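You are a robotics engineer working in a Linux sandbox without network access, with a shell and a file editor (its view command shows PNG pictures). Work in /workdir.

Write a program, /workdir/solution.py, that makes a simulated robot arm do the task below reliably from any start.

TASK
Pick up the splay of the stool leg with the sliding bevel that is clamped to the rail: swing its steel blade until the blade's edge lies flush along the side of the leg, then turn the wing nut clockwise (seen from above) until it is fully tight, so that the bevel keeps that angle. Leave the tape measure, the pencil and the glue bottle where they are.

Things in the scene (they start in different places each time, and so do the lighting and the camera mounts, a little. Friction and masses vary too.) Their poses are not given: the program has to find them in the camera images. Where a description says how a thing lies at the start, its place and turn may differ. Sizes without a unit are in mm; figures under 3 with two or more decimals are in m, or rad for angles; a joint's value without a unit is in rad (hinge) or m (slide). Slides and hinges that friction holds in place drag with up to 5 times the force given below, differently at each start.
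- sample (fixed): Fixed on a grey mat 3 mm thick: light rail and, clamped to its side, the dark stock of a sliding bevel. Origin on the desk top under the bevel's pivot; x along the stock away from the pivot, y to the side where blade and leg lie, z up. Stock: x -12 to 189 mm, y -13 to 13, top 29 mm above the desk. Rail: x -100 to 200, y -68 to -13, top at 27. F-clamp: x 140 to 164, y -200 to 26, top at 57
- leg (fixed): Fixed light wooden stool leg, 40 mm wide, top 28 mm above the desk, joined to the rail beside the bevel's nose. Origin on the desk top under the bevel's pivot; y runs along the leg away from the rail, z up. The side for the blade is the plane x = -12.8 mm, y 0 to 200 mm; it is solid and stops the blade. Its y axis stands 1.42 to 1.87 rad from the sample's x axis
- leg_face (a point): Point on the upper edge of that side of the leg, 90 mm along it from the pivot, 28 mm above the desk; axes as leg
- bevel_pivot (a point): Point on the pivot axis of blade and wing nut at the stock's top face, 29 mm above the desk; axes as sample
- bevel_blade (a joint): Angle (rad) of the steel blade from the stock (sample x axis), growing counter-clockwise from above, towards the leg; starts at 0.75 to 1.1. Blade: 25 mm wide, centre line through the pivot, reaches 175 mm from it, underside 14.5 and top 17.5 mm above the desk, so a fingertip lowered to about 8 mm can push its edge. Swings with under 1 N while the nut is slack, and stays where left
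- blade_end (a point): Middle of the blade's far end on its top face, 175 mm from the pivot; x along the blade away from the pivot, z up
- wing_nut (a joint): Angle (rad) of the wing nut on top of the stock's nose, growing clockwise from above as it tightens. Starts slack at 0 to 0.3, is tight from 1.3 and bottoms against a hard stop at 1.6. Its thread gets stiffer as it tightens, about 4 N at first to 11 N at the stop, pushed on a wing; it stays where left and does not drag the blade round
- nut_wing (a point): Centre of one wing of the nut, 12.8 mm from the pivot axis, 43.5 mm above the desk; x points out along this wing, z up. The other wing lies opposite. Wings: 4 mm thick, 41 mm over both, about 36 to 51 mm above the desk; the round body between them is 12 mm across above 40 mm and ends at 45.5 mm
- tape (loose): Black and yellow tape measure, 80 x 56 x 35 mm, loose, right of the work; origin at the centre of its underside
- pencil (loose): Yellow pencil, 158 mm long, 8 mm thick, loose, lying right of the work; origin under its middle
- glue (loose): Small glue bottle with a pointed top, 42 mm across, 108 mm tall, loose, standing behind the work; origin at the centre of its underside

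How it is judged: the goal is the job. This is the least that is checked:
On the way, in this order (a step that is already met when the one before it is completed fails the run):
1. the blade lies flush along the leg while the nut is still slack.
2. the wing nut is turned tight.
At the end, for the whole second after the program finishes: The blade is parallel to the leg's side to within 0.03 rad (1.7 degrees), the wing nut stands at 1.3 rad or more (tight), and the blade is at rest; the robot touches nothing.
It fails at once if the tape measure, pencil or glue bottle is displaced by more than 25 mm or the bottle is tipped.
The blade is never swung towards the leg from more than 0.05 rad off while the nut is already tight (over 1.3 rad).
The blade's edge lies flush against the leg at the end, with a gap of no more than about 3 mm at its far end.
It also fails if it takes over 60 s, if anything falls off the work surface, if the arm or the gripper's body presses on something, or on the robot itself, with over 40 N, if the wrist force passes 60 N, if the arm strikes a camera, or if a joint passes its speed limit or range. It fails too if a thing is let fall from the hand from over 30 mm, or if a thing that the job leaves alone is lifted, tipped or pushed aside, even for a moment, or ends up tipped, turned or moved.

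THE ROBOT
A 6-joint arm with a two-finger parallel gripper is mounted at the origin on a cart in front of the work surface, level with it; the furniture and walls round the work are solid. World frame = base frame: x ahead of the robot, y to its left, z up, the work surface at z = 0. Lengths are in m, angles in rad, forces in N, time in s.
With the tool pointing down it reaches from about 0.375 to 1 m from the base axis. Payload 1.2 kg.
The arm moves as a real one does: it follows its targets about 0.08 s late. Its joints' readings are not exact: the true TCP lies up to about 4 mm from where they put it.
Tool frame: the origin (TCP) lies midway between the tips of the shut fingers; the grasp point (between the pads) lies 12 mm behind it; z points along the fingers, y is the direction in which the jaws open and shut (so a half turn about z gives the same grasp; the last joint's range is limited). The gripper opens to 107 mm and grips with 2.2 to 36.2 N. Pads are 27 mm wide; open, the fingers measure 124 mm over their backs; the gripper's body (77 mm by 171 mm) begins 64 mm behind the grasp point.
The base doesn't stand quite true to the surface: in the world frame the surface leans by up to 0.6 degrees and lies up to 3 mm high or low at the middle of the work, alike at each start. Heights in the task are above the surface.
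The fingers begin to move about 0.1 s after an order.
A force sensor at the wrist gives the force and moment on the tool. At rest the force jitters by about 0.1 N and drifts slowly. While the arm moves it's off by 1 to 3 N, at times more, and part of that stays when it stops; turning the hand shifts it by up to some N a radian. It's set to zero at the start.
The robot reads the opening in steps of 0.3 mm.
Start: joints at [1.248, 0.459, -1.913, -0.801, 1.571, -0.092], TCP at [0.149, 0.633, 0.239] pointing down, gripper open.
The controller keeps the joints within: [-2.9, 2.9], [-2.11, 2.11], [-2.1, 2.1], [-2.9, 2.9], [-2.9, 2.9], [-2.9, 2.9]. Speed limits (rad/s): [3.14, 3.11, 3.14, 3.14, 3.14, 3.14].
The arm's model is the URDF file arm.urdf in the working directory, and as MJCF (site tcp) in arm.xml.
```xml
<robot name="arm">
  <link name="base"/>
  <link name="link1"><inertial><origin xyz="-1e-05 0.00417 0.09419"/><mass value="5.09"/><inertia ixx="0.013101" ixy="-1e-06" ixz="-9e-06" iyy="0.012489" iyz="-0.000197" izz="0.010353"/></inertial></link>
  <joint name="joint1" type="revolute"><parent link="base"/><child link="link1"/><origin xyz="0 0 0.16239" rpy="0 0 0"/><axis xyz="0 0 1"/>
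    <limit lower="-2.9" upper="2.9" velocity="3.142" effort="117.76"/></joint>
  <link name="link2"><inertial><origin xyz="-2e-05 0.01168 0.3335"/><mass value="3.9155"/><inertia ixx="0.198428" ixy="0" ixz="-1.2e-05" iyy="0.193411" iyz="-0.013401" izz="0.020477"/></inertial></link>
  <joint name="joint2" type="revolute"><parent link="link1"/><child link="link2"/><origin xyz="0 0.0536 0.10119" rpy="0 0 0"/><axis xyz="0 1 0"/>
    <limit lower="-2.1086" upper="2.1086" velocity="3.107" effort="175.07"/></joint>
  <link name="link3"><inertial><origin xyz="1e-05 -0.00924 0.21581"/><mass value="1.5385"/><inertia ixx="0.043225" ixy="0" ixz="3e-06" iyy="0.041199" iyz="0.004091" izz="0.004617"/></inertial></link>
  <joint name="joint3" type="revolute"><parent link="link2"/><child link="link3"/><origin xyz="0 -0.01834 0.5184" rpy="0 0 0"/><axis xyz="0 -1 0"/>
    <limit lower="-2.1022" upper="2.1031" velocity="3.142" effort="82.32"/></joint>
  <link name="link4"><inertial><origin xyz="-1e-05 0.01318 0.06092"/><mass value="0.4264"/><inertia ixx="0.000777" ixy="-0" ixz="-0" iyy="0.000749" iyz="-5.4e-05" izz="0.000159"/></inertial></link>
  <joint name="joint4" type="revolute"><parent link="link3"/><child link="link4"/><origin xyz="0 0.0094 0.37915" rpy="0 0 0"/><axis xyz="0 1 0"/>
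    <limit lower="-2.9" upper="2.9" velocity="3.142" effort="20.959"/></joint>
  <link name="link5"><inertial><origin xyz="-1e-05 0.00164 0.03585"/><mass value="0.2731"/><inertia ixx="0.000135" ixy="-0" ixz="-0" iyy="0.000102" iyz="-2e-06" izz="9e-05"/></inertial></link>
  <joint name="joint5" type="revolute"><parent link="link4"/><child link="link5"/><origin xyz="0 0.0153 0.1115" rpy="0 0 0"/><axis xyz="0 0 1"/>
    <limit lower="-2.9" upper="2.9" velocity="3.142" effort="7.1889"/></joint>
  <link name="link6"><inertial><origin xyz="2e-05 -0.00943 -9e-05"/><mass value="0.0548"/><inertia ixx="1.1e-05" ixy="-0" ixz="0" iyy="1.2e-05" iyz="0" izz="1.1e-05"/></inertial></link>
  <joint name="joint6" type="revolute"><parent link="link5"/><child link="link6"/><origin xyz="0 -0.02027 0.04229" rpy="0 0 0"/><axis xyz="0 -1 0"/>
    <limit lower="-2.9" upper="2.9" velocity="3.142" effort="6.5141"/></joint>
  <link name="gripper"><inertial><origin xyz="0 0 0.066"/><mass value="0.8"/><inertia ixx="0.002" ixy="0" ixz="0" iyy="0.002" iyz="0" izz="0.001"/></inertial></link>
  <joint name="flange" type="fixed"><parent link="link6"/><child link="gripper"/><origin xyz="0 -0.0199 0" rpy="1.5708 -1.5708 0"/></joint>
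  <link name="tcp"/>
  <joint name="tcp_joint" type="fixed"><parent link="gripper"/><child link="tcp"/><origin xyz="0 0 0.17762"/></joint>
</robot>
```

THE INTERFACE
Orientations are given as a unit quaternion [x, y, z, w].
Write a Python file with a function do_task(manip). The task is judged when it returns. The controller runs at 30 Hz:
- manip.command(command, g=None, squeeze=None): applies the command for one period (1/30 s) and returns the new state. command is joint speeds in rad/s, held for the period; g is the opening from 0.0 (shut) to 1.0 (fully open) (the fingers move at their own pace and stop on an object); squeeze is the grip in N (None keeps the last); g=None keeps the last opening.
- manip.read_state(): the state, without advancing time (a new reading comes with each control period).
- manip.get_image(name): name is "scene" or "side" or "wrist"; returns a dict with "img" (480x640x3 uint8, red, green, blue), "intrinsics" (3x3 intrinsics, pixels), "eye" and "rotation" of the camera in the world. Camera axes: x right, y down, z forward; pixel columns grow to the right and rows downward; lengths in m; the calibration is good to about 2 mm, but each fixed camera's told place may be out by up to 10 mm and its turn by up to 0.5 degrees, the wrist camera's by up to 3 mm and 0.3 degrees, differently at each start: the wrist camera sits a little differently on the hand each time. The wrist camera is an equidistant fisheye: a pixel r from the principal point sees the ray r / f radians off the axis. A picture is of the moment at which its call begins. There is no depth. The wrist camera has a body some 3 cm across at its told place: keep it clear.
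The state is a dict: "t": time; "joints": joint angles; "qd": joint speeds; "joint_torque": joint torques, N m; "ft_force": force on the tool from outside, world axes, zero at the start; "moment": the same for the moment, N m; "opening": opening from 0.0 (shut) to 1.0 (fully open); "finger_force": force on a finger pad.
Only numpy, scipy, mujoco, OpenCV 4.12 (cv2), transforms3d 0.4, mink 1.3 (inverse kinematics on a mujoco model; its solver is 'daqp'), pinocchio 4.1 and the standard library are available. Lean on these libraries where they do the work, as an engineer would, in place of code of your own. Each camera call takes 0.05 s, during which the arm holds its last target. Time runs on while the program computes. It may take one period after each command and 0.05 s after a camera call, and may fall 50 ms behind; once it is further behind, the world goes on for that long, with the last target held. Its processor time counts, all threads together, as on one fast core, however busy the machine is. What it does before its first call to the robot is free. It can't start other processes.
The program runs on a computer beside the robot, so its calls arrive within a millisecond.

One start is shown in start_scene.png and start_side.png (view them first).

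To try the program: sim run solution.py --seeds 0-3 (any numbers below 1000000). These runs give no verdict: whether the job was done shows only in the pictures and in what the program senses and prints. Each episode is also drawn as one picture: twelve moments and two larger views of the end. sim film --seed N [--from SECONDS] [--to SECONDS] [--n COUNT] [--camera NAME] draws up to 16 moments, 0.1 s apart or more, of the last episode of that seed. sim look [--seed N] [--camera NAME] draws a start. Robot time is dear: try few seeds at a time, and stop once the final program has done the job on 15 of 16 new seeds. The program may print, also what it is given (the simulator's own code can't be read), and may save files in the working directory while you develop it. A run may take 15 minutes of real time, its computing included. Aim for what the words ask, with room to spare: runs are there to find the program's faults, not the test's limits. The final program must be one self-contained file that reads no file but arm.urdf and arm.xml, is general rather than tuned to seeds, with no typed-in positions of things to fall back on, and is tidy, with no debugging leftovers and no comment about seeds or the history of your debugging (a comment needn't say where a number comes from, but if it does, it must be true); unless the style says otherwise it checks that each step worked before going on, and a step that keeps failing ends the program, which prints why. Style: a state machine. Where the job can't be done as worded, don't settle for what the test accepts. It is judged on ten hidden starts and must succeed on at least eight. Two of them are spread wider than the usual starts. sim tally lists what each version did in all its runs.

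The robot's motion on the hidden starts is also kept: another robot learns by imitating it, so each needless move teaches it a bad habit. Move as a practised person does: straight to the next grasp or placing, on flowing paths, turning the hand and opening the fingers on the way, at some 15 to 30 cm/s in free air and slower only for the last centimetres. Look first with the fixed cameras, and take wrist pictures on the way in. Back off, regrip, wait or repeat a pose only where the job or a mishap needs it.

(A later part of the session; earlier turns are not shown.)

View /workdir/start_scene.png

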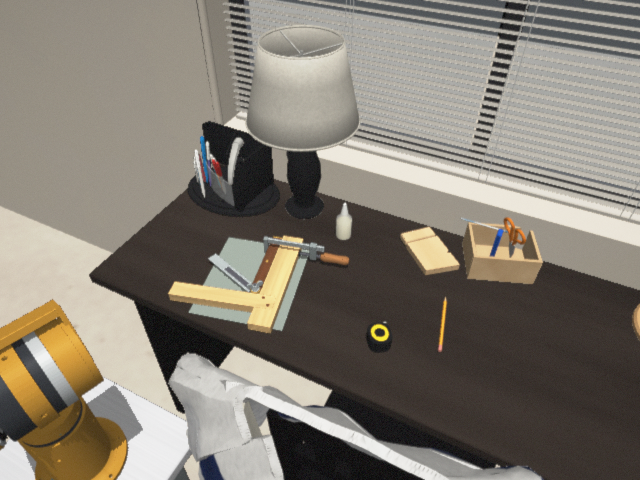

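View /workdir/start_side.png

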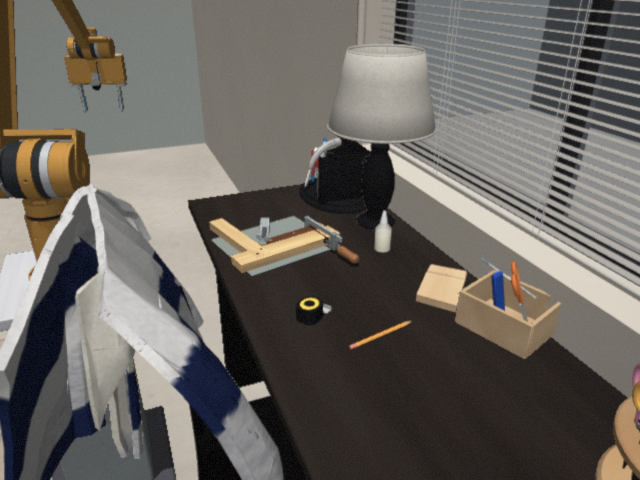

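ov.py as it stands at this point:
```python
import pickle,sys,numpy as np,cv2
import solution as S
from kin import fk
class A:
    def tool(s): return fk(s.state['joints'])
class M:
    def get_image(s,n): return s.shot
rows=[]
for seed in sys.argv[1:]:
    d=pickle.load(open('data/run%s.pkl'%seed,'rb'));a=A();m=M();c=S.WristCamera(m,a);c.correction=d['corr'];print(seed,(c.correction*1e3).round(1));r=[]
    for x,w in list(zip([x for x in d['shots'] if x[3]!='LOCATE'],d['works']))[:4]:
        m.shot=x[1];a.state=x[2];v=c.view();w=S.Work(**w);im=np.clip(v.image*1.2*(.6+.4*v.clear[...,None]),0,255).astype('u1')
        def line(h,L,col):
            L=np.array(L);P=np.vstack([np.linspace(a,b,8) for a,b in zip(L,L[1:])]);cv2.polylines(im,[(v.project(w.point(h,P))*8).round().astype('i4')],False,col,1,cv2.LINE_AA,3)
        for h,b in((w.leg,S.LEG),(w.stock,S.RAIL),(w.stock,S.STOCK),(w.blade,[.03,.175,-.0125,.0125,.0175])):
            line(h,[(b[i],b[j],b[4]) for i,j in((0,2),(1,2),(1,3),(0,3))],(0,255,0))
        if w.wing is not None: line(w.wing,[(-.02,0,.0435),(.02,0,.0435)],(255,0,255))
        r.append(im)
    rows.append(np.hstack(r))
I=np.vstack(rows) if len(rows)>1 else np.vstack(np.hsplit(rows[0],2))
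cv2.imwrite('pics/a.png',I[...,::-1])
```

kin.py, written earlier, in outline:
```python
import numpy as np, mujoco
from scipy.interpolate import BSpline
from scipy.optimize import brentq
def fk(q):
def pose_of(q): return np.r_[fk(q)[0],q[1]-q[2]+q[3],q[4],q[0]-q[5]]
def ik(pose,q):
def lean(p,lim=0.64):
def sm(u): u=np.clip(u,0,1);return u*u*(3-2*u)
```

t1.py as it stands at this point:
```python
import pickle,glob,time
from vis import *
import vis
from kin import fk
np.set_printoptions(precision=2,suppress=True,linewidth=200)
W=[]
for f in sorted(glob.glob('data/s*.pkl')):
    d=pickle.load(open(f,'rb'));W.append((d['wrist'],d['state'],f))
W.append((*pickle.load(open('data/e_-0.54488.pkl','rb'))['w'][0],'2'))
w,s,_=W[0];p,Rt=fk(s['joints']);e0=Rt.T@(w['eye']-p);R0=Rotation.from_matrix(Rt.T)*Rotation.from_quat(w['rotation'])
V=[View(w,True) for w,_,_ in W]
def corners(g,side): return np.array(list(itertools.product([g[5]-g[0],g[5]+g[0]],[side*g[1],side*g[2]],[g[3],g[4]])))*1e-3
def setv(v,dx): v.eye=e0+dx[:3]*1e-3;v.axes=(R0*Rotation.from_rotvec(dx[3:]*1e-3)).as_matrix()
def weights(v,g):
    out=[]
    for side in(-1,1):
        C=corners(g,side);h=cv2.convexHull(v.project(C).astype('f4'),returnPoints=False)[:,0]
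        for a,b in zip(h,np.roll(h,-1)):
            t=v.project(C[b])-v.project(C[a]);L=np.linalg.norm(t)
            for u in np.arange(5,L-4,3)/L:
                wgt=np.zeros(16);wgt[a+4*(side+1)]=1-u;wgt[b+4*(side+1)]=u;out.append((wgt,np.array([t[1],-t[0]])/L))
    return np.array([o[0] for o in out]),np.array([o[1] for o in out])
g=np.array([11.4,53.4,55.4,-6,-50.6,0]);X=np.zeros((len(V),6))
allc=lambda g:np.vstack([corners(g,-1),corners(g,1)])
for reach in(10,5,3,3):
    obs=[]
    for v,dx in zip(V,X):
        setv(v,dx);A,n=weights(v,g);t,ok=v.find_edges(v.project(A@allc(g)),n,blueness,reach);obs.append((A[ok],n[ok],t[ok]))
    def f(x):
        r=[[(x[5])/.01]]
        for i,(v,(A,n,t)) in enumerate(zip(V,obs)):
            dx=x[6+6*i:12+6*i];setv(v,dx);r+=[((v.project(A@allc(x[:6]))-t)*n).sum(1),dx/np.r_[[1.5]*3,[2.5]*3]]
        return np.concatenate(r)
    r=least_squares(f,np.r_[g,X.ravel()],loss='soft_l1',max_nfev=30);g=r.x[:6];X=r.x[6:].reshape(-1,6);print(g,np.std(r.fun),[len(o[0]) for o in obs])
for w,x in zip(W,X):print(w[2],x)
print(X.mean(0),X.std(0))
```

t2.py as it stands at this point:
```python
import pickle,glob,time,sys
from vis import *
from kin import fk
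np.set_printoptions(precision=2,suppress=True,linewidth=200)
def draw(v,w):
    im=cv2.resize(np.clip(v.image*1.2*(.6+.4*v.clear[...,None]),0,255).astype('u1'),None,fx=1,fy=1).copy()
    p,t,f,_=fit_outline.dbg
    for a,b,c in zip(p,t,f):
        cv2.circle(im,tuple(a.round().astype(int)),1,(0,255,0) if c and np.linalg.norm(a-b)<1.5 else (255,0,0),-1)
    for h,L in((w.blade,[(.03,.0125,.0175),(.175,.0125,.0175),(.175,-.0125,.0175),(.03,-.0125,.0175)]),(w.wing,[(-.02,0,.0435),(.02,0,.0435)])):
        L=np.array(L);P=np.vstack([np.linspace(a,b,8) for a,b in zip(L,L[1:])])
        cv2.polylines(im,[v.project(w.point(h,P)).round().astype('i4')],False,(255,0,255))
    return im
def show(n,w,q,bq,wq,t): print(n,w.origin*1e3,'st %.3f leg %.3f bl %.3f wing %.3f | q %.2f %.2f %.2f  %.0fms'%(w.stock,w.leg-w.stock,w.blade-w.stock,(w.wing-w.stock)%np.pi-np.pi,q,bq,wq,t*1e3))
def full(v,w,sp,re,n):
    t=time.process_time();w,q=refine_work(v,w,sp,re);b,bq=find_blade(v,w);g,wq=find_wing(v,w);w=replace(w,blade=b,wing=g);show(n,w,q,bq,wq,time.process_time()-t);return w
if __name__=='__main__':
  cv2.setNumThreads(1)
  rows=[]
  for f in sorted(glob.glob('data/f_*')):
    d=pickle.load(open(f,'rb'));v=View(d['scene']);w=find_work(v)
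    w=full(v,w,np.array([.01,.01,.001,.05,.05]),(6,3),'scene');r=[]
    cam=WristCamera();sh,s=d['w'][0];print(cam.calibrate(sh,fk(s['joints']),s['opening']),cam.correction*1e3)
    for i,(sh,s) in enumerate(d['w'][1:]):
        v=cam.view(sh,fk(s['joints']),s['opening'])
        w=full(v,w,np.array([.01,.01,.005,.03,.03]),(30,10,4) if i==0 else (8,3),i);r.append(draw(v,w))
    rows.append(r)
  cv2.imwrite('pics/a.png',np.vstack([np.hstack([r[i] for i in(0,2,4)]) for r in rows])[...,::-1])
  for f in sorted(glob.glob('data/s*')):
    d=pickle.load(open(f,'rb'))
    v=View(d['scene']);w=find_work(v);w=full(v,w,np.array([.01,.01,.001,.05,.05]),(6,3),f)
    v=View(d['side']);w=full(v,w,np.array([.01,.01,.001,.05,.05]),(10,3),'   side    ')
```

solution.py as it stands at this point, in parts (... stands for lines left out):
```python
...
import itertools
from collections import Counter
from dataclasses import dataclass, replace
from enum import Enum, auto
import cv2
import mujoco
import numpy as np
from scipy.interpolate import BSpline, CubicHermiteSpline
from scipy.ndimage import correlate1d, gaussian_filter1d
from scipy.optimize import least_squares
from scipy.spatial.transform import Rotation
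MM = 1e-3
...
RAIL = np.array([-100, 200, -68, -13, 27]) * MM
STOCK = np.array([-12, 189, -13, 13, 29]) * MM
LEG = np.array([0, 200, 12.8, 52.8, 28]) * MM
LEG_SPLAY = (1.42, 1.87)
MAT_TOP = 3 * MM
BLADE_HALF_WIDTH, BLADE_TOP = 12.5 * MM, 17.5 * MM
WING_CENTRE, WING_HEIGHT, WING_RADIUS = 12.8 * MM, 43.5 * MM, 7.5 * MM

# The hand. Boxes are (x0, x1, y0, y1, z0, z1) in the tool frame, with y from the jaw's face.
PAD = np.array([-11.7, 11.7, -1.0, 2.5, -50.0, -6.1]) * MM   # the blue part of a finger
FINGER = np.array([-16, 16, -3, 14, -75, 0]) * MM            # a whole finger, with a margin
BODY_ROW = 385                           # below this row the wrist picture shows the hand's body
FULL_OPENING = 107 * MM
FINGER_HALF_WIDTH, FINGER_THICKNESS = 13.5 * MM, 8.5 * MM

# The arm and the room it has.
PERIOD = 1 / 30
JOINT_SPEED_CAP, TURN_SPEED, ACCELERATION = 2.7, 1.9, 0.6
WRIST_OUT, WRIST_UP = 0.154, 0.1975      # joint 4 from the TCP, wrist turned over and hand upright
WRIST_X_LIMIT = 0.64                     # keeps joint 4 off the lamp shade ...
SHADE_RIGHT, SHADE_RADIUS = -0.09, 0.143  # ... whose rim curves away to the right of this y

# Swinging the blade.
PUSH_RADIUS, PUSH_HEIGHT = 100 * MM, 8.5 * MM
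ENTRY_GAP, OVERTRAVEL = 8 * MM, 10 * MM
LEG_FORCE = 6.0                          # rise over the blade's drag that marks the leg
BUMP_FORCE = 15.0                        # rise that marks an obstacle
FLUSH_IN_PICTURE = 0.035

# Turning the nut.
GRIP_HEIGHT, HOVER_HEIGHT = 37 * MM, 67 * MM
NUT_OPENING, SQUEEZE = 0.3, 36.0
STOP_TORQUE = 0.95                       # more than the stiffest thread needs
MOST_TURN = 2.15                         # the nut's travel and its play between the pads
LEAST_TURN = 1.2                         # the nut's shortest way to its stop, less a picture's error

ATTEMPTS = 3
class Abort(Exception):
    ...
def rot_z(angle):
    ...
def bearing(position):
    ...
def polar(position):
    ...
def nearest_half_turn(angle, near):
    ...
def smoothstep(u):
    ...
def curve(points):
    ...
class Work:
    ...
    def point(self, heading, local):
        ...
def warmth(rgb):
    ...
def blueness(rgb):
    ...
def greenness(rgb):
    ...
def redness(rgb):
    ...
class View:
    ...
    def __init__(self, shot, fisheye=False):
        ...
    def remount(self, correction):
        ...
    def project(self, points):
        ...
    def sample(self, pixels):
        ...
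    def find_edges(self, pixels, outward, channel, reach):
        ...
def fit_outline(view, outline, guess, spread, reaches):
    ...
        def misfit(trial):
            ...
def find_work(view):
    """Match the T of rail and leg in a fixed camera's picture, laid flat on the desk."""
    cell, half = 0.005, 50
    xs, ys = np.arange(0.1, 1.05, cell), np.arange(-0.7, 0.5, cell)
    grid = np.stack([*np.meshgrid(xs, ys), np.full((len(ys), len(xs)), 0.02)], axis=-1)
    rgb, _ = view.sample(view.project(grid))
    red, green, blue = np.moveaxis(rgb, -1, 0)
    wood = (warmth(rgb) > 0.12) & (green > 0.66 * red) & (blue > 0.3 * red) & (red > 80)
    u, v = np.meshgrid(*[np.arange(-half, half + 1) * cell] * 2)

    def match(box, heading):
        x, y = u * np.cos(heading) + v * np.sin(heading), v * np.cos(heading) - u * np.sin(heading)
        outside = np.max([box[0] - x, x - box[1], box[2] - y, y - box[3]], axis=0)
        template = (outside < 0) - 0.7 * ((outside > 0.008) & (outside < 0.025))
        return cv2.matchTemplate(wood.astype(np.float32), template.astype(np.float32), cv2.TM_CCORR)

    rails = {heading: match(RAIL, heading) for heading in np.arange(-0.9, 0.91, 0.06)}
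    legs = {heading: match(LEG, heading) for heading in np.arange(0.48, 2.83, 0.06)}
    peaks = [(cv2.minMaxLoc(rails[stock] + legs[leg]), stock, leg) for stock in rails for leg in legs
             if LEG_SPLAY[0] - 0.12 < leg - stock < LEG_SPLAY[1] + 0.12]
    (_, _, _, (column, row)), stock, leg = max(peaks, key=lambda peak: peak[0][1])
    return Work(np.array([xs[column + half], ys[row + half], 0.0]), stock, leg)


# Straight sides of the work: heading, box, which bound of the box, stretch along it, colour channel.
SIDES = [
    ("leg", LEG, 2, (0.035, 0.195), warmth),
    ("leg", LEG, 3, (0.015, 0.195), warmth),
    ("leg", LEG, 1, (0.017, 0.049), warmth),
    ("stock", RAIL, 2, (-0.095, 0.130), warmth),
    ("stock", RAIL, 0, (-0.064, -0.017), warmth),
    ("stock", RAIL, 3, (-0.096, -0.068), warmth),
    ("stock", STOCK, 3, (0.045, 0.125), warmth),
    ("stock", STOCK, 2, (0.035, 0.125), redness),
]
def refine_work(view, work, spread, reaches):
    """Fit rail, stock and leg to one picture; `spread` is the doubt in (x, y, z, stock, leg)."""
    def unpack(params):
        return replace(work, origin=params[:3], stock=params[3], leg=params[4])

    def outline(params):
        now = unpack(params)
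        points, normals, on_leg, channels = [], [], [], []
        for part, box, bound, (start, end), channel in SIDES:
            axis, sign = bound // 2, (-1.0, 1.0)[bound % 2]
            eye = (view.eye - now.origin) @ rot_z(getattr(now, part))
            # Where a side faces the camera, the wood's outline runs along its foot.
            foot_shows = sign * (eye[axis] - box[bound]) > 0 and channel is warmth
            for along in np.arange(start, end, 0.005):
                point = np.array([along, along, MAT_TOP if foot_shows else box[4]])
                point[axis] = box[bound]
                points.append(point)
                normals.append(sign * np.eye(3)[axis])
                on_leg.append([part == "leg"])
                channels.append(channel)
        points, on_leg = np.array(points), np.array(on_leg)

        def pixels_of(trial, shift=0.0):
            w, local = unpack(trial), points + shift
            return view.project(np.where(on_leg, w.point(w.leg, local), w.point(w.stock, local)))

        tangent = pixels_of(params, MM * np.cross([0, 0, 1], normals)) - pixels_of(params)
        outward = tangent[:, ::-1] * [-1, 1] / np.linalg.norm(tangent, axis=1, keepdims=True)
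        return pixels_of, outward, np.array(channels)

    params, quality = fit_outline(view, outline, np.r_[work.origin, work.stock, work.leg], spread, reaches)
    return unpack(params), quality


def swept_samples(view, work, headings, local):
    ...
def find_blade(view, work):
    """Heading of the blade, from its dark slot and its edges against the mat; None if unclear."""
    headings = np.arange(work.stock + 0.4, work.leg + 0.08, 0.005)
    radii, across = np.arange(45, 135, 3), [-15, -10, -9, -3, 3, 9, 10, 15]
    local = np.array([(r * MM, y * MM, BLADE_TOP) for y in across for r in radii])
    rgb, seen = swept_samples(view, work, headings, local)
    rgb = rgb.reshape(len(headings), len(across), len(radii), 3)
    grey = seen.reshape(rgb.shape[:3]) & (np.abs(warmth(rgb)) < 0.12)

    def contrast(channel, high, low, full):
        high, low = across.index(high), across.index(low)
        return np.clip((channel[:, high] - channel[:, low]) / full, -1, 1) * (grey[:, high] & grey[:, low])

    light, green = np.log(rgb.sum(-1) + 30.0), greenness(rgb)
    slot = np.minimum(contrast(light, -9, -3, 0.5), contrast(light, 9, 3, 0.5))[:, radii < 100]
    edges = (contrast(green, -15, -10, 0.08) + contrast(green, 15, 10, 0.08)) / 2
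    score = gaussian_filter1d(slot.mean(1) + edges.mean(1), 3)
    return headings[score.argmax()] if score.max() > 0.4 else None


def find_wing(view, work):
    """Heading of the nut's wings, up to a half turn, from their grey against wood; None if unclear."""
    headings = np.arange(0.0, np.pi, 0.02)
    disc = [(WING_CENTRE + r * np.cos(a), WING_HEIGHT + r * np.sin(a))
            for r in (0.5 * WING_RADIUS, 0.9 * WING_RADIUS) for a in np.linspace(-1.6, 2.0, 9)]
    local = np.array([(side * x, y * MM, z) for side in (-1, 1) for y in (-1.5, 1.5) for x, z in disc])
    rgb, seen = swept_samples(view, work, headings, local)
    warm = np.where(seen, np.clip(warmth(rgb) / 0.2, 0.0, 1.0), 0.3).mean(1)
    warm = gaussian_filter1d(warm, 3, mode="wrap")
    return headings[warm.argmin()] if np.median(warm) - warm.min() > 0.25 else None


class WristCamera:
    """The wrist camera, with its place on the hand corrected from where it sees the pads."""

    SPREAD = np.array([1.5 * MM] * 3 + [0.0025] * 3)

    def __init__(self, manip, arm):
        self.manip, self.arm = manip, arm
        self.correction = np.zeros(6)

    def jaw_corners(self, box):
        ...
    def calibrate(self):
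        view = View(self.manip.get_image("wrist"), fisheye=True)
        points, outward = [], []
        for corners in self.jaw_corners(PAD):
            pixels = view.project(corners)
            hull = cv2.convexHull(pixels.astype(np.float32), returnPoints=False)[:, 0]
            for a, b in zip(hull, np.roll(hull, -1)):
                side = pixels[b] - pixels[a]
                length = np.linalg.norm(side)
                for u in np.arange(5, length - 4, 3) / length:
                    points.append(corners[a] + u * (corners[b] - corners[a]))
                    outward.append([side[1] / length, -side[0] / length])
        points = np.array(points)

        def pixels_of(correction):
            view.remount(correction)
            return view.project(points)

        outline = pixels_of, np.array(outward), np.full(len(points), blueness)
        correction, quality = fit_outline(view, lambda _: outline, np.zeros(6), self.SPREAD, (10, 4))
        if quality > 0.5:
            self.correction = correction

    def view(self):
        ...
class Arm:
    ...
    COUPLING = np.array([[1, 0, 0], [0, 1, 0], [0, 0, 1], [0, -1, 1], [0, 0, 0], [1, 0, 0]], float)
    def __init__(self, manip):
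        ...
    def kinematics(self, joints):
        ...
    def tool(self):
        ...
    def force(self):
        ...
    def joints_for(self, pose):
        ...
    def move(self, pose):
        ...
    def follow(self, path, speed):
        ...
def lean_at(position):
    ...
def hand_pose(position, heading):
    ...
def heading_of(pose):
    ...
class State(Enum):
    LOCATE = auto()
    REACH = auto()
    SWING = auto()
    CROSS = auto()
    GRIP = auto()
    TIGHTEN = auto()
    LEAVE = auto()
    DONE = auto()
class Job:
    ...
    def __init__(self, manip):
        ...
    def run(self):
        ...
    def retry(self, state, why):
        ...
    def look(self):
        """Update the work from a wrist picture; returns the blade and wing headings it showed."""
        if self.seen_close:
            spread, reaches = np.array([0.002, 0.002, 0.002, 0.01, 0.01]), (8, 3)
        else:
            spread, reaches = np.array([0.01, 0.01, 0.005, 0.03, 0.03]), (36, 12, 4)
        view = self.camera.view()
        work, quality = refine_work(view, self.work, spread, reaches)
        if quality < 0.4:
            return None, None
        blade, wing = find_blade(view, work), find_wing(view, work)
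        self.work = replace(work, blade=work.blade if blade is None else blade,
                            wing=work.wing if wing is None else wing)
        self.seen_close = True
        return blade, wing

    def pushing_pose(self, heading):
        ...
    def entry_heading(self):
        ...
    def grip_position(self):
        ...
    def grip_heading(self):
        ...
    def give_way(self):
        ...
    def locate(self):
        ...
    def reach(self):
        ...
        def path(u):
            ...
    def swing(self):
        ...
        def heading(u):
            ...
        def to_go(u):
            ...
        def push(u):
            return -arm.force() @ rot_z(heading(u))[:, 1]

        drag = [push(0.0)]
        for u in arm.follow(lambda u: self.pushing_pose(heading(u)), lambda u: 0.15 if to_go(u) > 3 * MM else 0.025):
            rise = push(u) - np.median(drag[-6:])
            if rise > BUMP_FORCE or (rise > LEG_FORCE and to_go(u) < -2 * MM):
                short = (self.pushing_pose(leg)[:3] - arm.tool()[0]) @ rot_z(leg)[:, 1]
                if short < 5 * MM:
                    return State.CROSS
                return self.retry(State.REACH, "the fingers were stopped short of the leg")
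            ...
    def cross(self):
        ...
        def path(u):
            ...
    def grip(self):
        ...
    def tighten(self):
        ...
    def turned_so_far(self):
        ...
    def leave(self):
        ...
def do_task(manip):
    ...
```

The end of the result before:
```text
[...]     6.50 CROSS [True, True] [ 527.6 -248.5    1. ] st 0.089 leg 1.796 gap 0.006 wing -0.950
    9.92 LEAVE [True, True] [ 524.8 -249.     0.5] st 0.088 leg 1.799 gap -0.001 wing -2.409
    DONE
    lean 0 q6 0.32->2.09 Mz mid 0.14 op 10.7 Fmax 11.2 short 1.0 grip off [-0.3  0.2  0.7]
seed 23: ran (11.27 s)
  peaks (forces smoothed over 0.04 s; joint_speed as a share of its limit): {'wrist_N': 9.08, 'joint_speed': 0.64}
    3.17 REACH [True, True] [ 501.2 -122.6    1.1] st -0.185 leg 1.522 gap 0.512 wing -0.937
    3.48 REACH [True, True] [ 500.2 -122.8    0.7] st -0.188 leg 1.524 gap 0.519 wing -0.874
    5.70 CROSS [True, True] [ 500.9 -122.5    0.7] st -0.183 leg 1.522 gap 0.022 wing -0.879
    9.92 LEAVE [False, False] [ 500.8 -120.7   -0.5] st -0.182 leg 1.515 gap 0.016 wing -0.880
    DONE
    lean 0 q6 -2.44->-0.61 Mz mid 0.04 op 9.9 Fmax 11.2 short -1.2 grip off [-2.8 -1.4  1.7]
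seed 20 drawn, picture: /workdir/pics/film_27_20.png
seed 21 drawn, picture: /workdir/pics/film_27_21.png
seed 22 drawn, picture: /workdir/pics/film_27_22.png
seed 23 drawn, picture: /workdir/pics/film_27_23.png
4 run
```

```bash
cd /workdir; python ov.py 22 23 21
```

View /workdir/pics/a.png

```text
22 [-0.8  0.1 -1.2 -0.1  0.5  0.6]
23 [-0.8 -0.3  2.   0.3  0.1 -3.8]
21 [-0.3  1.4  1.  -0.2 -0.8  0. ]
```

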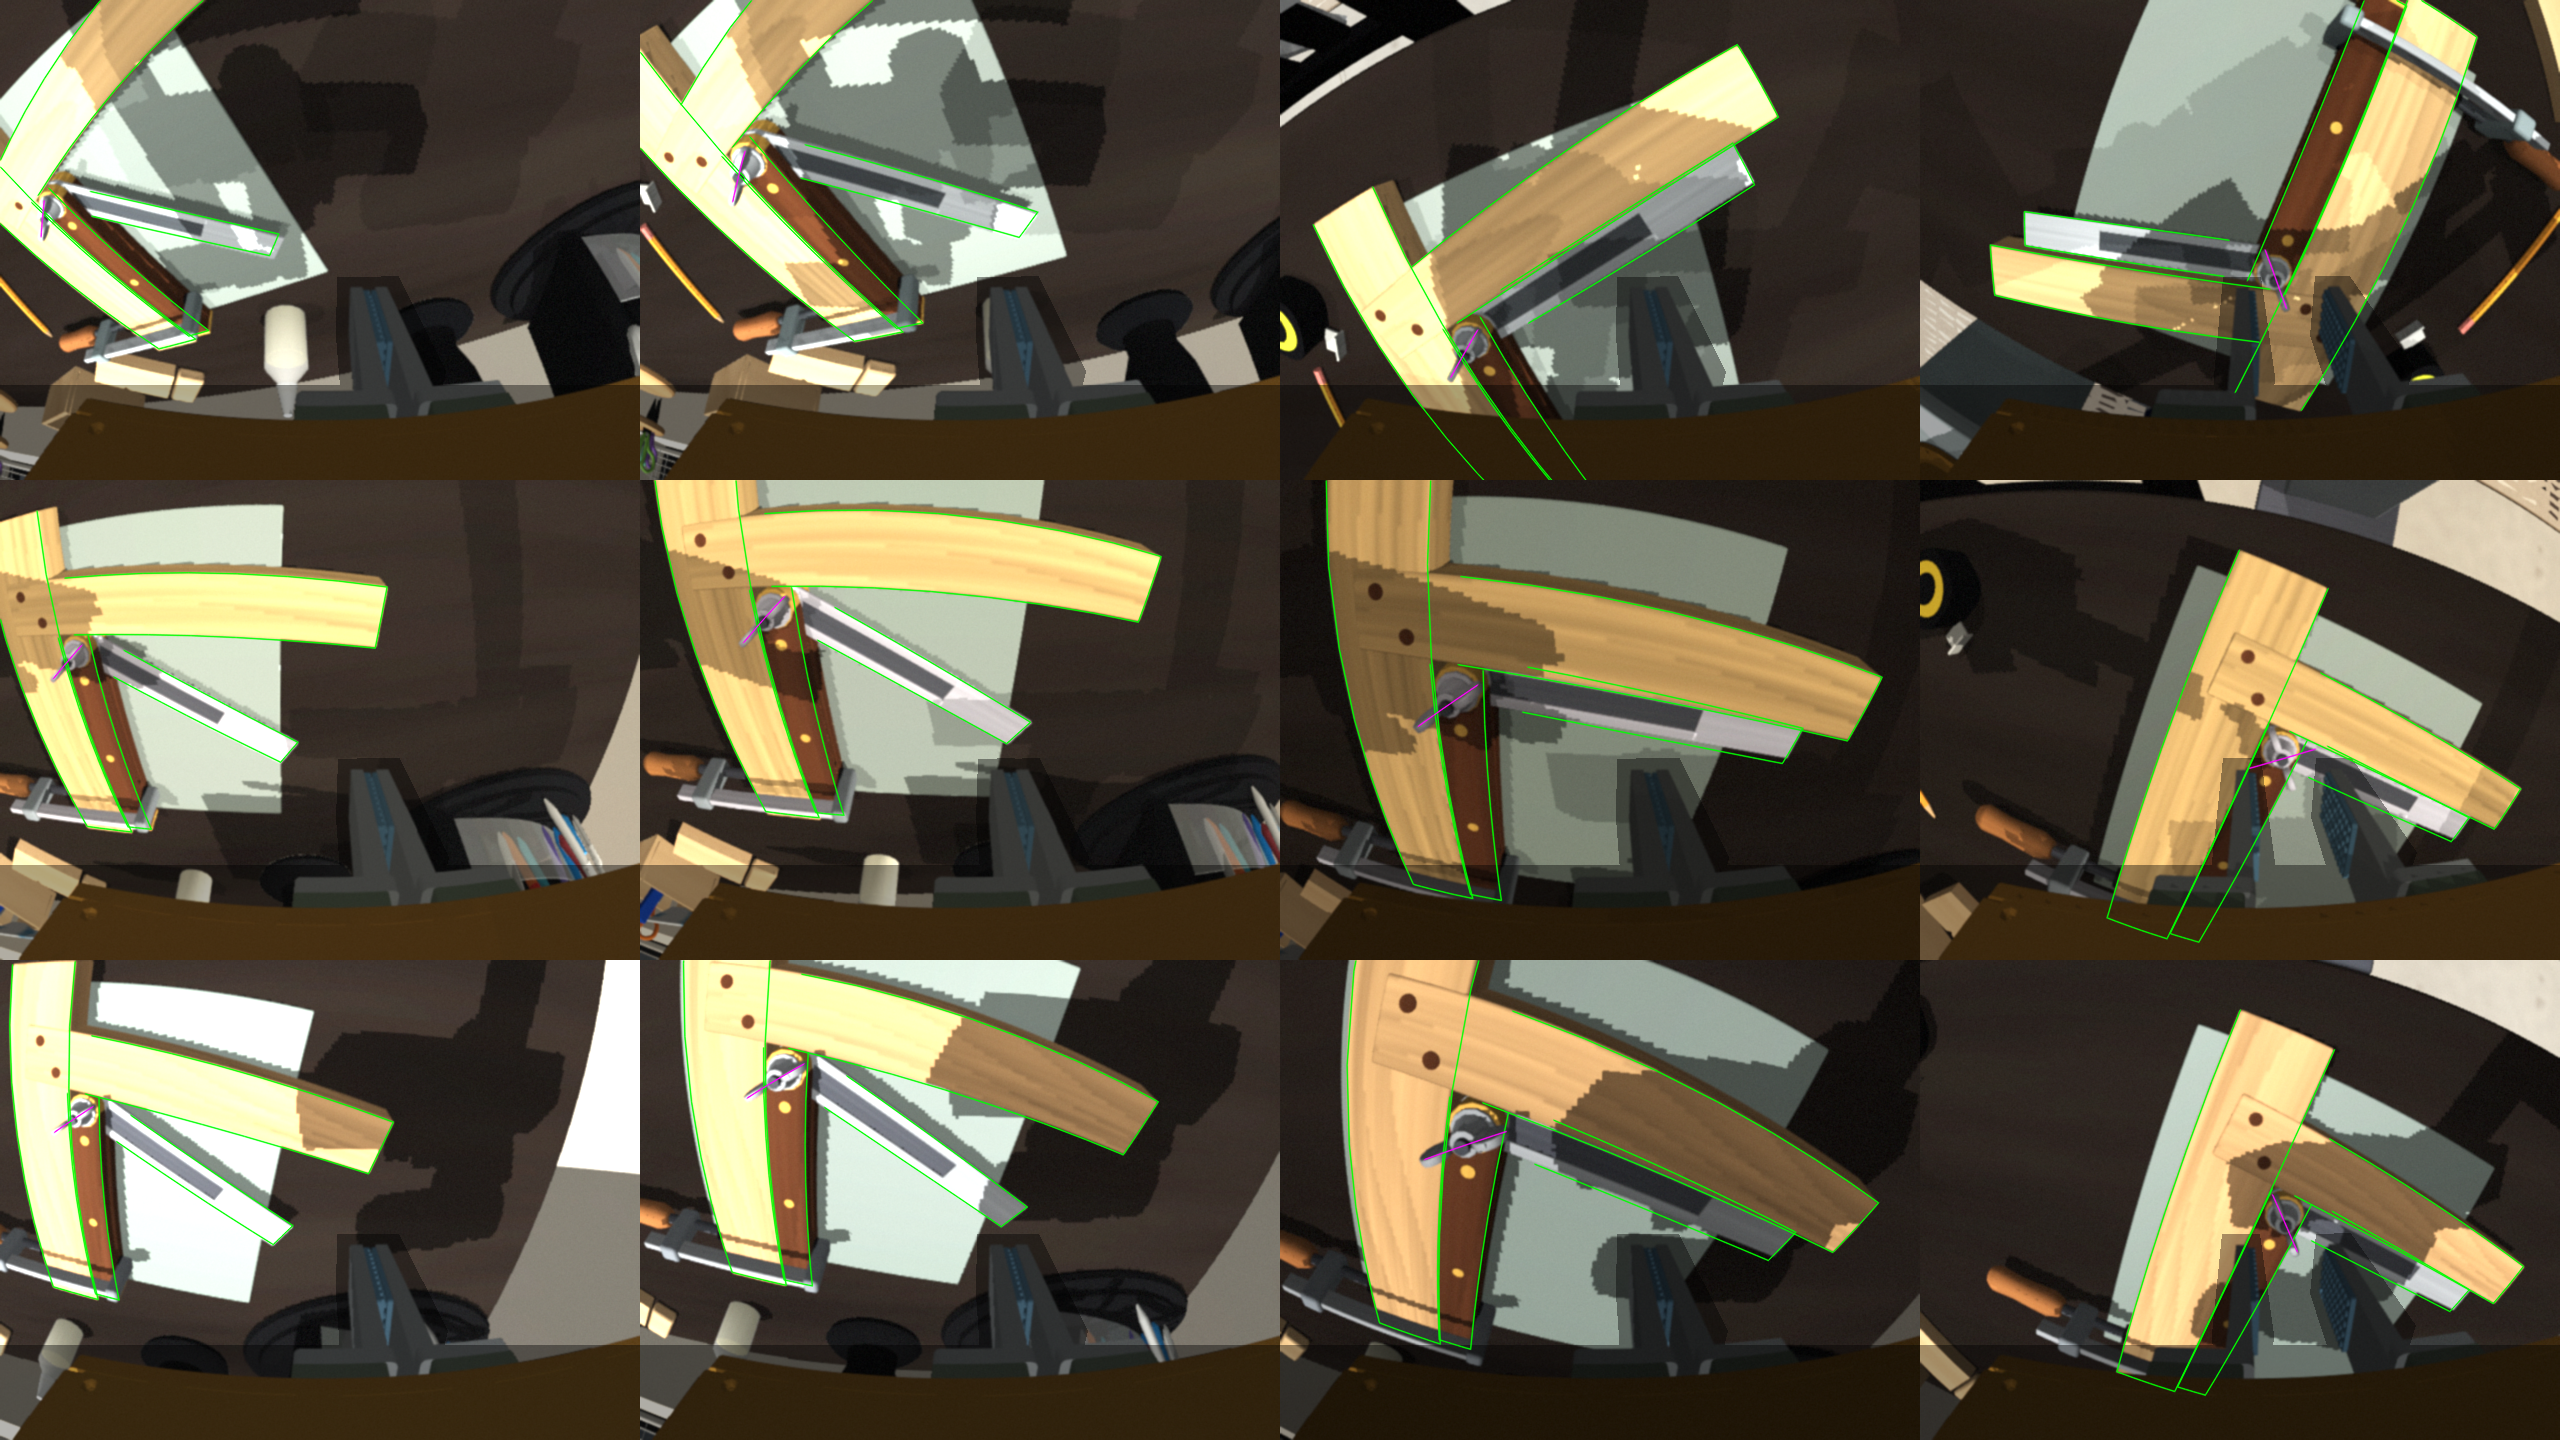

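```bash
cd /workdir; cat > bundle.py <<'E'
import pickle,glob,numpy as np,cv2,sys
import solution as S
from kin import fk
from scipy.optimize import least_squares
from scipy.spatial.transform import Rotation as Rot
np.set_printoptions(precision=2,suppress=True,linewidth=200)
class A:
    def tool(s): return fk(s.state['joints'])
class M:
    def get_image(s,n): return s.shot
runs=[]
for f in sorted(glob.glob('data/run*.pkl')):
    d=pickle.load(open(f,'rb'));a=A();m=M();c=S.WristCamera(m,a);c.correction=d['corr'];V=[]
    for x,w in zip([x for x in d['shots'] if x[3]!='LOCATE'],d['works']):
        m.shot=x[1];a.state=x[2];v=c.view();w=S.Work(**w);w,q=S.refine_work(v,w,np.array([.005]*3+[.02]*2),(8,3))
        if q<.5: continue
        P=[];N=[];L=[];C=[];I=[]
        for k,(part,box,b,(s0,s1),ch) in enumerate(S.SIDES):
            ax,sg=b//2,(-1.,1.)[b%2];eye=(v.eye-w.origin)@S.rot_z(getattr(w,part));foot=sg*(eye[ax]-box[b])>0 and ch is S.warmth
            for al in np.arange(s0,s1,.008):
                p=np.array([al,al,.003 if foot else box[4]]);p[ax]=box[b];P.append(p);N.append(sg*np.eye(3)[ax]);L.append([part=='leg']);C.append(ch);I.append(2*k+foot)
        P,N,L,C,I=map(np.array,(P,N,L,C,I));px=lambda sh:v.project(np.where(L,w.point(w.leg,P+sh),w.point(w.stock,P+sh)))
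        t=px(.001*np.cross([0,0,1],N))-px(0);o=t[:,::-1]*[-1,1]/np.linalg.norm(t,axis=1,keepdims=True);T=px(0);ok=np.zeros(len(T),bool)
        for ch in set(C): pk=C==ch;T[pk],ok[pk]=v.find_edges(T[pk],o[pk],ch,3)
        V.append((v,P[ok],L[ok],o[ok],T[ok],N[ok],I[ok],v.intrinsics.copy()))
    runs.append((f,d['corr'],S.Work(**d['works'][2]),V))
# globals: mount(6) tilt(2) f, cx, cy, k
def res(x,mask):
    g=x[:12]*mask;r=[x[:12]/10];Rt=Rot.from_rotvec([g[6]*1e-3,g[7]*1e-3,0]).as_matrix()
    for i,(f,corr,w,V) in enumerate(runs):
        y=x[12+11*i:23+11*i];o=w.origin+y[:3]*1e-3;Rs=Rt@S.rot_z(w.stock+y[3]*1e-3);Rl=Rt@S.rot_z(w.leg+y[4]*1e-3);r.append(y[5:]/[.1,.1,.1,.4,.4,.4])
        for v,P,L,n,T,N,I,K in V:
            v.remount(corr+(g[:6]+y[5:])*1e-3);u=v.project(o+np.where(L,P@Rl.T,P@Rs.T))-K[:2,2]
            u=u*(1+g[8]*1e-3+g[11]*1e-3*(u**2).sum(1,keepdims=True)/371**2)+K[:2,2]+g[9:11]
            r.append(((u-T)*n).sum(1))
    return np.concatenate(r)
for name,on in(('none',[]),('mount t',[0,1,2]),('mount',range(6)),('tilt',[6,7]),('mount+tilt',range(8)),('intr',range(8,12)),('all',range(12))):
    mask=np.zeros(12);mask[list(on)]=1
    r=least_squares(res,np.zeros(12+11*len(runs)),args=(mask,),loss='soft_l1',max_nfev=12);print(name,'%.0f'%r.cost,'%.3f'%np.median(abs(r.fun)),r.x[:12]*mask)
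    if name in('none','all'): print(r.x[12:].reshape(-1,11)[:,:3].T)
E
time python bundle.py
```

```text
none 832 0.498 [0. 0. 0. 0. 0. 0. 0. 0. 0. 0. 0. 0.]
[[-0.39 -1.89 -0.48 -0.61 -1.35 -1.92 -1.24 -1.26]
 [ 0.84  0.08  0.04  0.68 -0.13  0.95  1.18  0.64]
 [ 0.41 -0.45  0.21  0.19 -0.   -0.83 -0.27 -0.71]]
mount t 710 0.504 [ 0.49 -2.68  0.37  0.   -0.   -0.   -0.   -0.    0.    0.   -0.    0.  ]
mount 611 0.456 [ 0.36 -2.32  1.5   1.07  0.17  7.08  0.    0.    0.    0.   -0.    0.  ]
tilt 773 0.468 [ 0.    0.    0.    0.    0.    0.   -7.59 -3.53  0.   -0.   -0.    0.  ]
mount+tilt 568 0.414 [ 0.84 -2.72  1.45 -0.24 -2.02  6.25 -6.69 -3.79  0.   -0.    0.    0.  ]
intr 716 0.483 [ 0.    0.    0.    0.    0.    0.    0.    0.   -3.74 -0.64  2.81  5.61]
all 565 0.430 [ 0.78 -2.5   0.84 -1.93 -5.64  4.96 -6.14 -4.82  0.73 -1.37  0.92  0.86]
[[-2.28 -2.68 -2.28 -2.09 -2.25 -1.89 -1.97 -1.71]
 [ 0.35  0.19  0.56  0.61  0.7   1.23  1.04  1.01]
 [-1.47 -1.98 -2.33 -2.09 -2.03 -2.24 -2.27 -2.46]]

real	0m15.624s
user	0m38.484s
sys	0m0.132s
```

```bash
cd /workdir; sed -e 's#r+=\[((v.project(A@allc(x\[:6\]))-t)\*n).sum(1),dx/np.r_#r+=[((v.project(A@allc(x[:6]))-t)*n).sum(1),(dx-np.r_[R0.apply([.6,-2.6,1.2]),0,0,0])/np.r_#' t1.py > t1b.py; python t1b.py
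```

```text
[ 11.97  53.68  57.24  -0.78 -45.57   0.  ] 0.5096899015075338 [123, 123, 123, 123, 123, 123, 122, 123, 123, 123, 123, 123]
[ 12.02  53.7   57.26  -0.69 -45.53   0.  ] 0.46877390468298524 [124, 123, 121, 121, 124, 121, 121, 125, 124, 123, 124, 122]
[ 11.99  53.69  57.27  -0.73 -45.5    0.  ] 0.4692373294179162 [124, 123, 121, 121, 124, 121, 122, 126, 124, 124, 124, 122]
[ 12.03  53.71  57.25  -0.67 -45.53   0.  ] 0.47121860576762337 [123, 123, 121, 121, 124, 121, 121, 125, 123, 123, 124, 122]
data/s0.pkl [ 2.62 -1.89  2.44  0.59  1.26  1.47]
data/s1.pkl [ 2.23  1.24  2.21  0.39 -0.03  0.9 ]
data/s10.pkl [ 2.91  0.99  0.29 -0.05  1.29  1.69]
data/s11.pkl [ 3.26 -1.5   0.94  0.46 -1.44  0.89]
data/s3.pkl [ 1.08 -0.99  2.91  0.08  1.11  1.97]
data/s4.pkl [ 0.74 -0.73 -0.57  0.04 -0.17  3.29]
data/s5.pkl [-0.79 -1.47  0.52 -0.25 -0.45 -0.27]
data/s6.pkl [ 1.24 -1.75  4.03  0.36  0.71  2.08]
data/s7.pkl [ 1.19  0.17  2.57  0.19 -0.35  2.44]
data/s8.pkl [ 1.74  0.29  2.51  0.47 -0.71 -2.66]
data/s9.pkl [ 1.23 -1.88  2.67 -0.65 -0.82  0.19]
2 [ 3.13 -1.21  1.43  0.02 -0.62 -2.63]
[ 1.72 -0.73  1.83  0.14 -0.02  0.78] [1.13 1.07 1.26 0.34 0.86 1.79]
```

```bash
cd /workdir; python - <<'E'
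s=open('solution.py').read()
s=s.replace("PAD = np.array([-11.7, 11.7, -1.0, 2.5, -50.0, -6.1]) * MM   #","PAD = np.array([-12.0, 12.0, 0.2, 3.7, -45.5, -0.7]) * MM    #")
s=s.replace("[-16, 16, -3, 14, -75, 0]) * MM            #","[-15, 15, -2, 14, -75, 3]) * MM            #")
s=s.replace("np.array([1.5 * MM] * 3 + [0.0025] * 3)","np.array([2.5 * MM] * 3 + [0.0025] * 3)").replace("self.SPREAD, (10, 4))","self.SPREAD, (14, 6, 3))")
s=s.replace("100 * MM, 8.5 * MM","100 * MM, 9 * MM").replace("37 * MM, 67 * MM","38.5 * MM, 67 * MM")
s=s.replace("np.array([0.01, 0.01, 0.005, 0.03, 0.03]), (36","np.array([0.01, 0.01, 0.002, 0.03, 0.03]), (36")
a=s.index("    def contrast(channel");b=s.index("    score = gaussian_filter1d(slot")
s=s[:a]+'''    def contrasts(channel, outer, inner, full):
        """Outer less inner on the stock's side and on the leg's; where wood hides the second, the first twice."""
        values, valid = [], []
        for side in (-1, 1):
            i, j = across.index(side * outer), across.index(side * inner)
            valid.append(grey[:, i] & grey[:, j])
            values.append(np.clip((channel[:, i] - channel[:, j]) / full, -1, 1) * valid[-1])
        return values[0], np.where(valid[1], values[1], values[0])

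    slot = np.min(contrasts(np.log(rgb.sum(-1) + 30.0), 9, 3, 0.5), axis=0)[:, radii < 100]
    edges = np.mean(contrasts(greenness(rgb), 15, 10, 0.08), axis=0)
'''+s[b:]
open('solution.py','w').write(s)
E
cat > replay.py <<'E'
import pickle,glob,numpy as np,cv2,sys
import solution as S
np.set_printoptions(precision=1,suppress=True,linewidth=200)
class M:
    def __init__(s,d): s.sh=list(d['shots'])
    def read_state(s): return s.sh[0][2]
    def get_image(s,n):
        x=s.sh.pop(0);assert x[0]==n;s.job.arm.state=x[2];return x[1]
for f in sys.argv[1:] or sorted(glob.glob('data/run*.pkl')):
    d=pickle.load(open(f,'rb'));m=M(d);j=m.job=S.Job(m);j.locate();print(f,j.camera.correction*1e3,'scene',j.work.origin*1e3,'blade %.3f'%(j.work.blade-j.work.stock))
    while m.sh:
        b,g=j.look();w=j.work;print('   ',w.origin*1e3,'st %.3f leg %.3f'%(w.stock,w.leg-w.stock),'gap',None if b is None else round(w.leg-b,3),'wing',None if g is None else round((g-w.stock)%np.pi-np.pi,2))
E
python replay.py
```

```text
data/run0.pkl [-2.  -3.2  1.5  0.4  1.7  1.2] scene [475.3 -12.1   0. ] blade 0.975
    [478.2  -7.4  -0.9] st -0.233 leg 1.752 gap 0.802 wing -1.03
    [477.9  -7.8  -2.4] st -0.235 leg 1.753 gap 0.808 wing -1.05
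    [477.7  -7.4  -2.8] st -0.232 leg 1.748 gap 0.003 wing -1.03
    [477.2  -7.   -3.2] st -0.233 leg 1.750 gap -0.0 wing -2.35
data/run1.pkl [ 1.3 -2.8  1.4  0.4  0.   0.9] scene [478.4 -25.4  -0. ] blade 0.950
    [479.4 -24.1  -2.1] st 0.233 leg 1.605 gap 0.655 wing -0.87
    [478.9 -23.9  -2.2] st 0.233 leg 1.605 gap 0.655 wing -0.83
    [478.8 -23.9  -2.6] st 0.234 leg 1.606 gap -0.004 wing -0.8
    [476.2 -23.   -3.8] st 0.234 leg 1.600 gap 0.015 wing -2.42
data/run20.pkl [-0.9 -1.9  2.4  0.5  0.9  3.2] scene [ 511.1 -118.6   -0. ] blade 0.995
    [ 508.4 -112.9   -3.1] st 0.017 leg 1.864 gap 0.864 wing -0.92
    [ 508.3 -112.6   -3. ] st 0.017 leg 1.868 gap 0.868 wing -0.9
    [ 507.9 -112.    -2.7] st 0.017 leg 1.865 gap -0.005 wing -0.86
    [ 503.6 -111.3   -4.1] st 0.019 leg 1.845 gap 0.03 wing None
data/run21.pkl [-0.8 -0.9  2.5 -0.1 -1.1  0.3] scene [515.2 -17.9   0. ] blade 1.075
    [509.9 -23.6  -2.4] st -0.196 leg 1.473 gap 0.378 wing -0.97
    [509.5 -24.   -2.3] st -0.194 leg 1.472 gap 0.382 wing -0.95
    [509.9 -23.6  -2.9] st -0.198 leg 1.477 gap -0.003 wing -0.94
    [508.7 -22.8  -3.8] st -0.196 leg 1.469 gap -0.001 wing -2.35
data/run22.pkl [-1.3 -2.2  0.2  0.   0.2  0.5] scene [ 508.4 -249.4   -0. ] blade 0.785
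    [ 527.3 -254.8   -3.9] st 0.103 leg 1.779 gap 1.004 wing -1.02
    [ 526.7 -250.8   -1.4] st 0.093 leg 1.798 gap 1.013 wing -1.01
    [ 525.8 -248.6   -1.2] st 0.089 leg 1.796 gap 0.001 wing -0.95
    [ 519.7 -249.1   -3.5] st 0.090 leg 1.772 gap 0.042 wing None
data/run23.pkl [-1.4 -2.6  3.5  1.   0.7 -3.7] scene [ 495.7 -123.1   -0. ] blade 1.015
    [ 500.2 -122.8   -1.6] st -0.184 leg 1.521 gap 0.511 wing -0.94
    [ 499.3 -123.1   -2. ] st -0.187 leg 1.523 gap 0.518 wing -0.87
    [ 499.6 -123.    -1.9] st -0.183 leg 1.521 gap 0.001 wing -0.88
    [ 499.1 -121.6   -2.9] st -0.182 leg 1.514 gap -0.006 wing -2.34
data/run4.pkl [-0.8 -0.4 -0.8  0.4  0.2  2.4] scene [515.8 -97.3  -0. ] blade 1.070
    [526.6 -97.5  -1. ] st -0.201 leg 1.503 gap 0.433 wing -0.94
    [526.2 -98.4  -2.1] st -0.203 leg 1.504 gap 0.439 wing -0.9
    [526.5 -98.2  -2.4] st -0.199 leg 1.502 gap -0.003 wing -0.88
    [525.5 -97.   -3.3] st -0.201 leg 1.500 gap -0.0 wing -2.36
data/run6.pkl [-1.8 -2.2  3.4  0.5  0.8  0.4] scene [ 512.7 -206.1    0. ] blade 0.985
    [ 510.8 -213.    -2.8] st -0.091 leg 1.610 gap 0.59 wing -1.41
    [ 509.8 -212.8   -0.7] st -0.057 leg 1.581 gap 0.571 wing -0.91
    [ 509.3 -212.8   -1.5] st -0.056 leg 1.574 gap -0.006 wing -0.81
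    [ 508.1 -211.7   -3. ] st -0.050 leg 1.567 gap 0.002 wing -2.39
```

```bash
cd /workdir; python - <<'E'
s=open('solution.py').read()
s=s.replace('("leg", LEG, 2, (0.035, 0.195), warmth)','("leg", LEG, 2, (0.035, 0.170), warmth)')
s=s.replace('''            # Where a side faces the camera, the wood's outline runs along its foot.
            foot_shows = sign * (eye[axis] - box[bound]) > 0 and channel is warmth
            for along in np.arange(start, end, 0.005):
                point = np.array([along, along, MAT_TOP if foot_shows else box[4]])
''','''            # Where a side faces the camera, the wood's outline runs along the mat or the flush blade.
            height = box[4]
            if sign * (eye[axis] - box[bound]) > 0 and channel is warmth:
                height = BLADE_TOP if flush and (part, bound) == ("leg", 2) else MAT_TOP
            for along in np.arange(start, end, 0.005):
                point = np.array([along, along, height])
''')
s=s.replace('''    def unpack(params):
''','''    flush = work.blade is not None and work.leg - work.blade < 0.08

    def unpack(params):
''')
s=s.replace('''                if short < 5 * MM:
''','''                if short < 5 * MM:
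                    self.work = replace(self.work, blade=leg)
''')
open('solution.py','w').write(s)
s=open('replay.py').read()
s=s.replace("        b,g=j.look()","        if m.sh[0][3]=='CROSS': j.work=S.replace(j.work,blade=j.work.leg)\n        b,g=j.look()")
open('replay.py','w').write(s)
s=open('bundle.py').read()
s=s.replace(".003 if foot else box[4]","(.0175 if k==0 and w.leg-w.blade<.08 else .003) if foot else box[4]").replace("('tilt',[6,7]),","").replace("('intr',range(8,12)),","")
open('bundle.py','w').write(s)
E
python replay.py; python bundle.py
```

```text
data/run0.pkl [-2.  -3.2  1.5  0.4  1.7  1.2] scene [475.3 -12.1   0. ] blade 0.970
    [478.2  -7.4  -0.9] st -0.233 leg 1.751 gap 0.801 wing -1.03
    [477.8  -7.8  -2.4] st -0.235 leg 1.752 gap 0.807 wing -1.05
    [477.6  -7.4  -2.8] st -0.232 leg 1.748 gap 0.003 wing -1.03
    [477.2  -7.   -3.2] st -0.233 leg 1.750 gap -0.0 wing -2.35
data/run1.pkl [ 1.3 -2.8  1.4  0.4  0.   0.9] scene [478.4 -25.4  -0. ] blade 0.950
    [479.4 -24.1  -2.1] st 0.233 leg 1.605 gap 0.655 wing -0.87
    [478.9 -23.9  -2.2] st 0.233 leg 1.605 gap 0.655 wing -0.83
    [478.8 -23.8  -2.5] st 0.234 leg 1.606 gap -0.004 wing -0.8
    [478.3 -22.2  -2.8] st 0.234 leg 1.604 gap -0.001 wing -2.38
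data/run20.pkl [-0.9 -1.9  2.4  0.5  0.9  3.2] scene [ 511.2 -118.6   -0. ] blade 0.995
    [ 508.5 -112.9   -3. ] st 0.017 leg 1.866 gap 0.866 wing -0.94
    [ 508.3 -112.6   -3. ] st 0.017 leg 1.868 gap 0.868 wing -0.9
    [ 507.9 -112.    -2.6] st 0.017 leg 1.864 gap -0.006 wing -0.86
    [ 508.  -110.6   -2.4] st 0.019 leg 1.862 gap 0.002 wing -2.38
data/run21.pkl [-0.8 -0.9  2.5 -0.1 -1.1  0.3] scene [515.1 -17.9   0. ] blade 1.075
    [509.8 -23.6  -2.4] st -0.196 leg 1.472 gap 0.382 wing -0.97
    [509.4 -24.   -2.3] st -0.194 leg 1.470 gap 0.38 wing -0.95
    [509.8 -23.6  -2.8] st -0.198 leg 1.476 gap -0.004 wing -0.94
    [508.7 -22.7  -3.8] st -0.196 leg 1.468 gap -0.002 wing -2.35
data/run22.pkl [-1.3 -2.2  0.2  0.   0.2  0.5] scene [ 508.6 -249.3   -0. ] blade 0.790
    [ 527.4 -254.9   -3.9] st 0.103 leg 1.779 gap 0.999 wing -1.03
    [ 526.7 -250.9   -1.4] st 0.093 leg 1.798 gap 1.013 wing -1.01
    [ 525.8 -248.6   -1.2] st 0.089 leg 1.795 gap 0.0 wing -0.93
    [ 526.  -247.7   -1.6] st 0.088 leg 1.797 gap -0.003 wing -2.39
data/run23.pkl [-1.4 -2.6  3.5  1.   0.7 -3.7] scene [ 495.7 -123.1   -0. ] blade 1.010
    [ 500.1 -122.8   -1.6] st -0.183 leg 1.520 gap 0.51 wing -0.92
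    [ 499.2 -123.1   -2.1] st -0.187 leg 1.521 gap 0.516 wing -0.87
    [ 499.5 -123.    -1.9] st -0.183 leg 1.519 gap -0.001 wing -0.88
    [ 499.  -121.6   -2.9] st -0.182 leg 1.513 gap -0.007 wing -2.34
data/run4.pkl [-0.8 -0.4 -0.8  0.4  0.2  2.4] scene [515.8 -97.3  -0. ] blade 1.070
    [526.5 -97.4  -1. ] st -0.201 leg 1.501 gap 0.431 wing -0.92
    [526.1 -98.4  -2. ] st -0.202 leg 1.501 gap 0.436 wing -0.88
    [526.3 -98.2  -2.4] st -0.199 leg 1.500 gap -0.005 wing -0.88
    [525.5 -97.   -3.3] st -0.201 leg 1.499 gap -0.001 wing -2.36
data/run6.pkl [-1.8 -2.2  3.4  0.5  0.8  0.4] scene [ 512.7 -206.1    0. ] blade 0.985
    [ 510.8 -213.    -2.7] st -0.090 leg 1.609 gap 0.589 wing -1.41
    [ 509.9 -212.8   -0.7] st -0.058 leg 1.584 gap 0.574 wing -0.9
    [ 509.3 -212.7   -1.5] st -0.056 leg 1.573 gap -0.007 wing -0.79
    [ 509.  -211.3   -2. ] st -0.051 leg 1.567 gap -0.003 wing -2.39
none 681 0.447 [0. 0. 0. 0. 0. 0. 0. 0. 0. 0. 0. 0.]
[[-0.41 -1.58 -1.51 -0.62 -1.64 -2.08 -1.33 -1.11]
 [ 0.84  0.18  0.19  0.67 -0.03  0.9   1.17  0.55]
 [ 0.42 -0.21 -0.32  0.22 -0.43 -0.9  -0.29 -0.5 ]]
mount t 578 0.468 [ 0.35 -1.94  0.58  0.   -0.    0.    0.    0.   -0.   -0.    0.   -0.  ]
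mount 493 0.447 [-0.25 -1.54  1.1   1.98  1.69  5.29 -0.   -0.    0.   -0.    0.   -0.  ]
mount+tilt 440 0.385 [ 0.32 -2.2   1.46  0.04 -0.83  5.9  -5.08 -3.7  -0.   -0.    0.    0.  ]
all 454 0.391 [ 0.02 -1.78  1.05 -2.55 -2.34  4.16 -4.49 -4.27 -1.19 -0.97  1.37  1.26]
[[-1.72 -1.93 -1.71 -1.52 -1.66 -1.43 -1.54 -1.2 ]
 [ 0.16  0.33  0.3   0.33  0.14  0.95  0.79  0.75]
 [-0.98 -1.4  -1.74 -1.49 -1.69 -1.71 -1.61 -1.91]]
```

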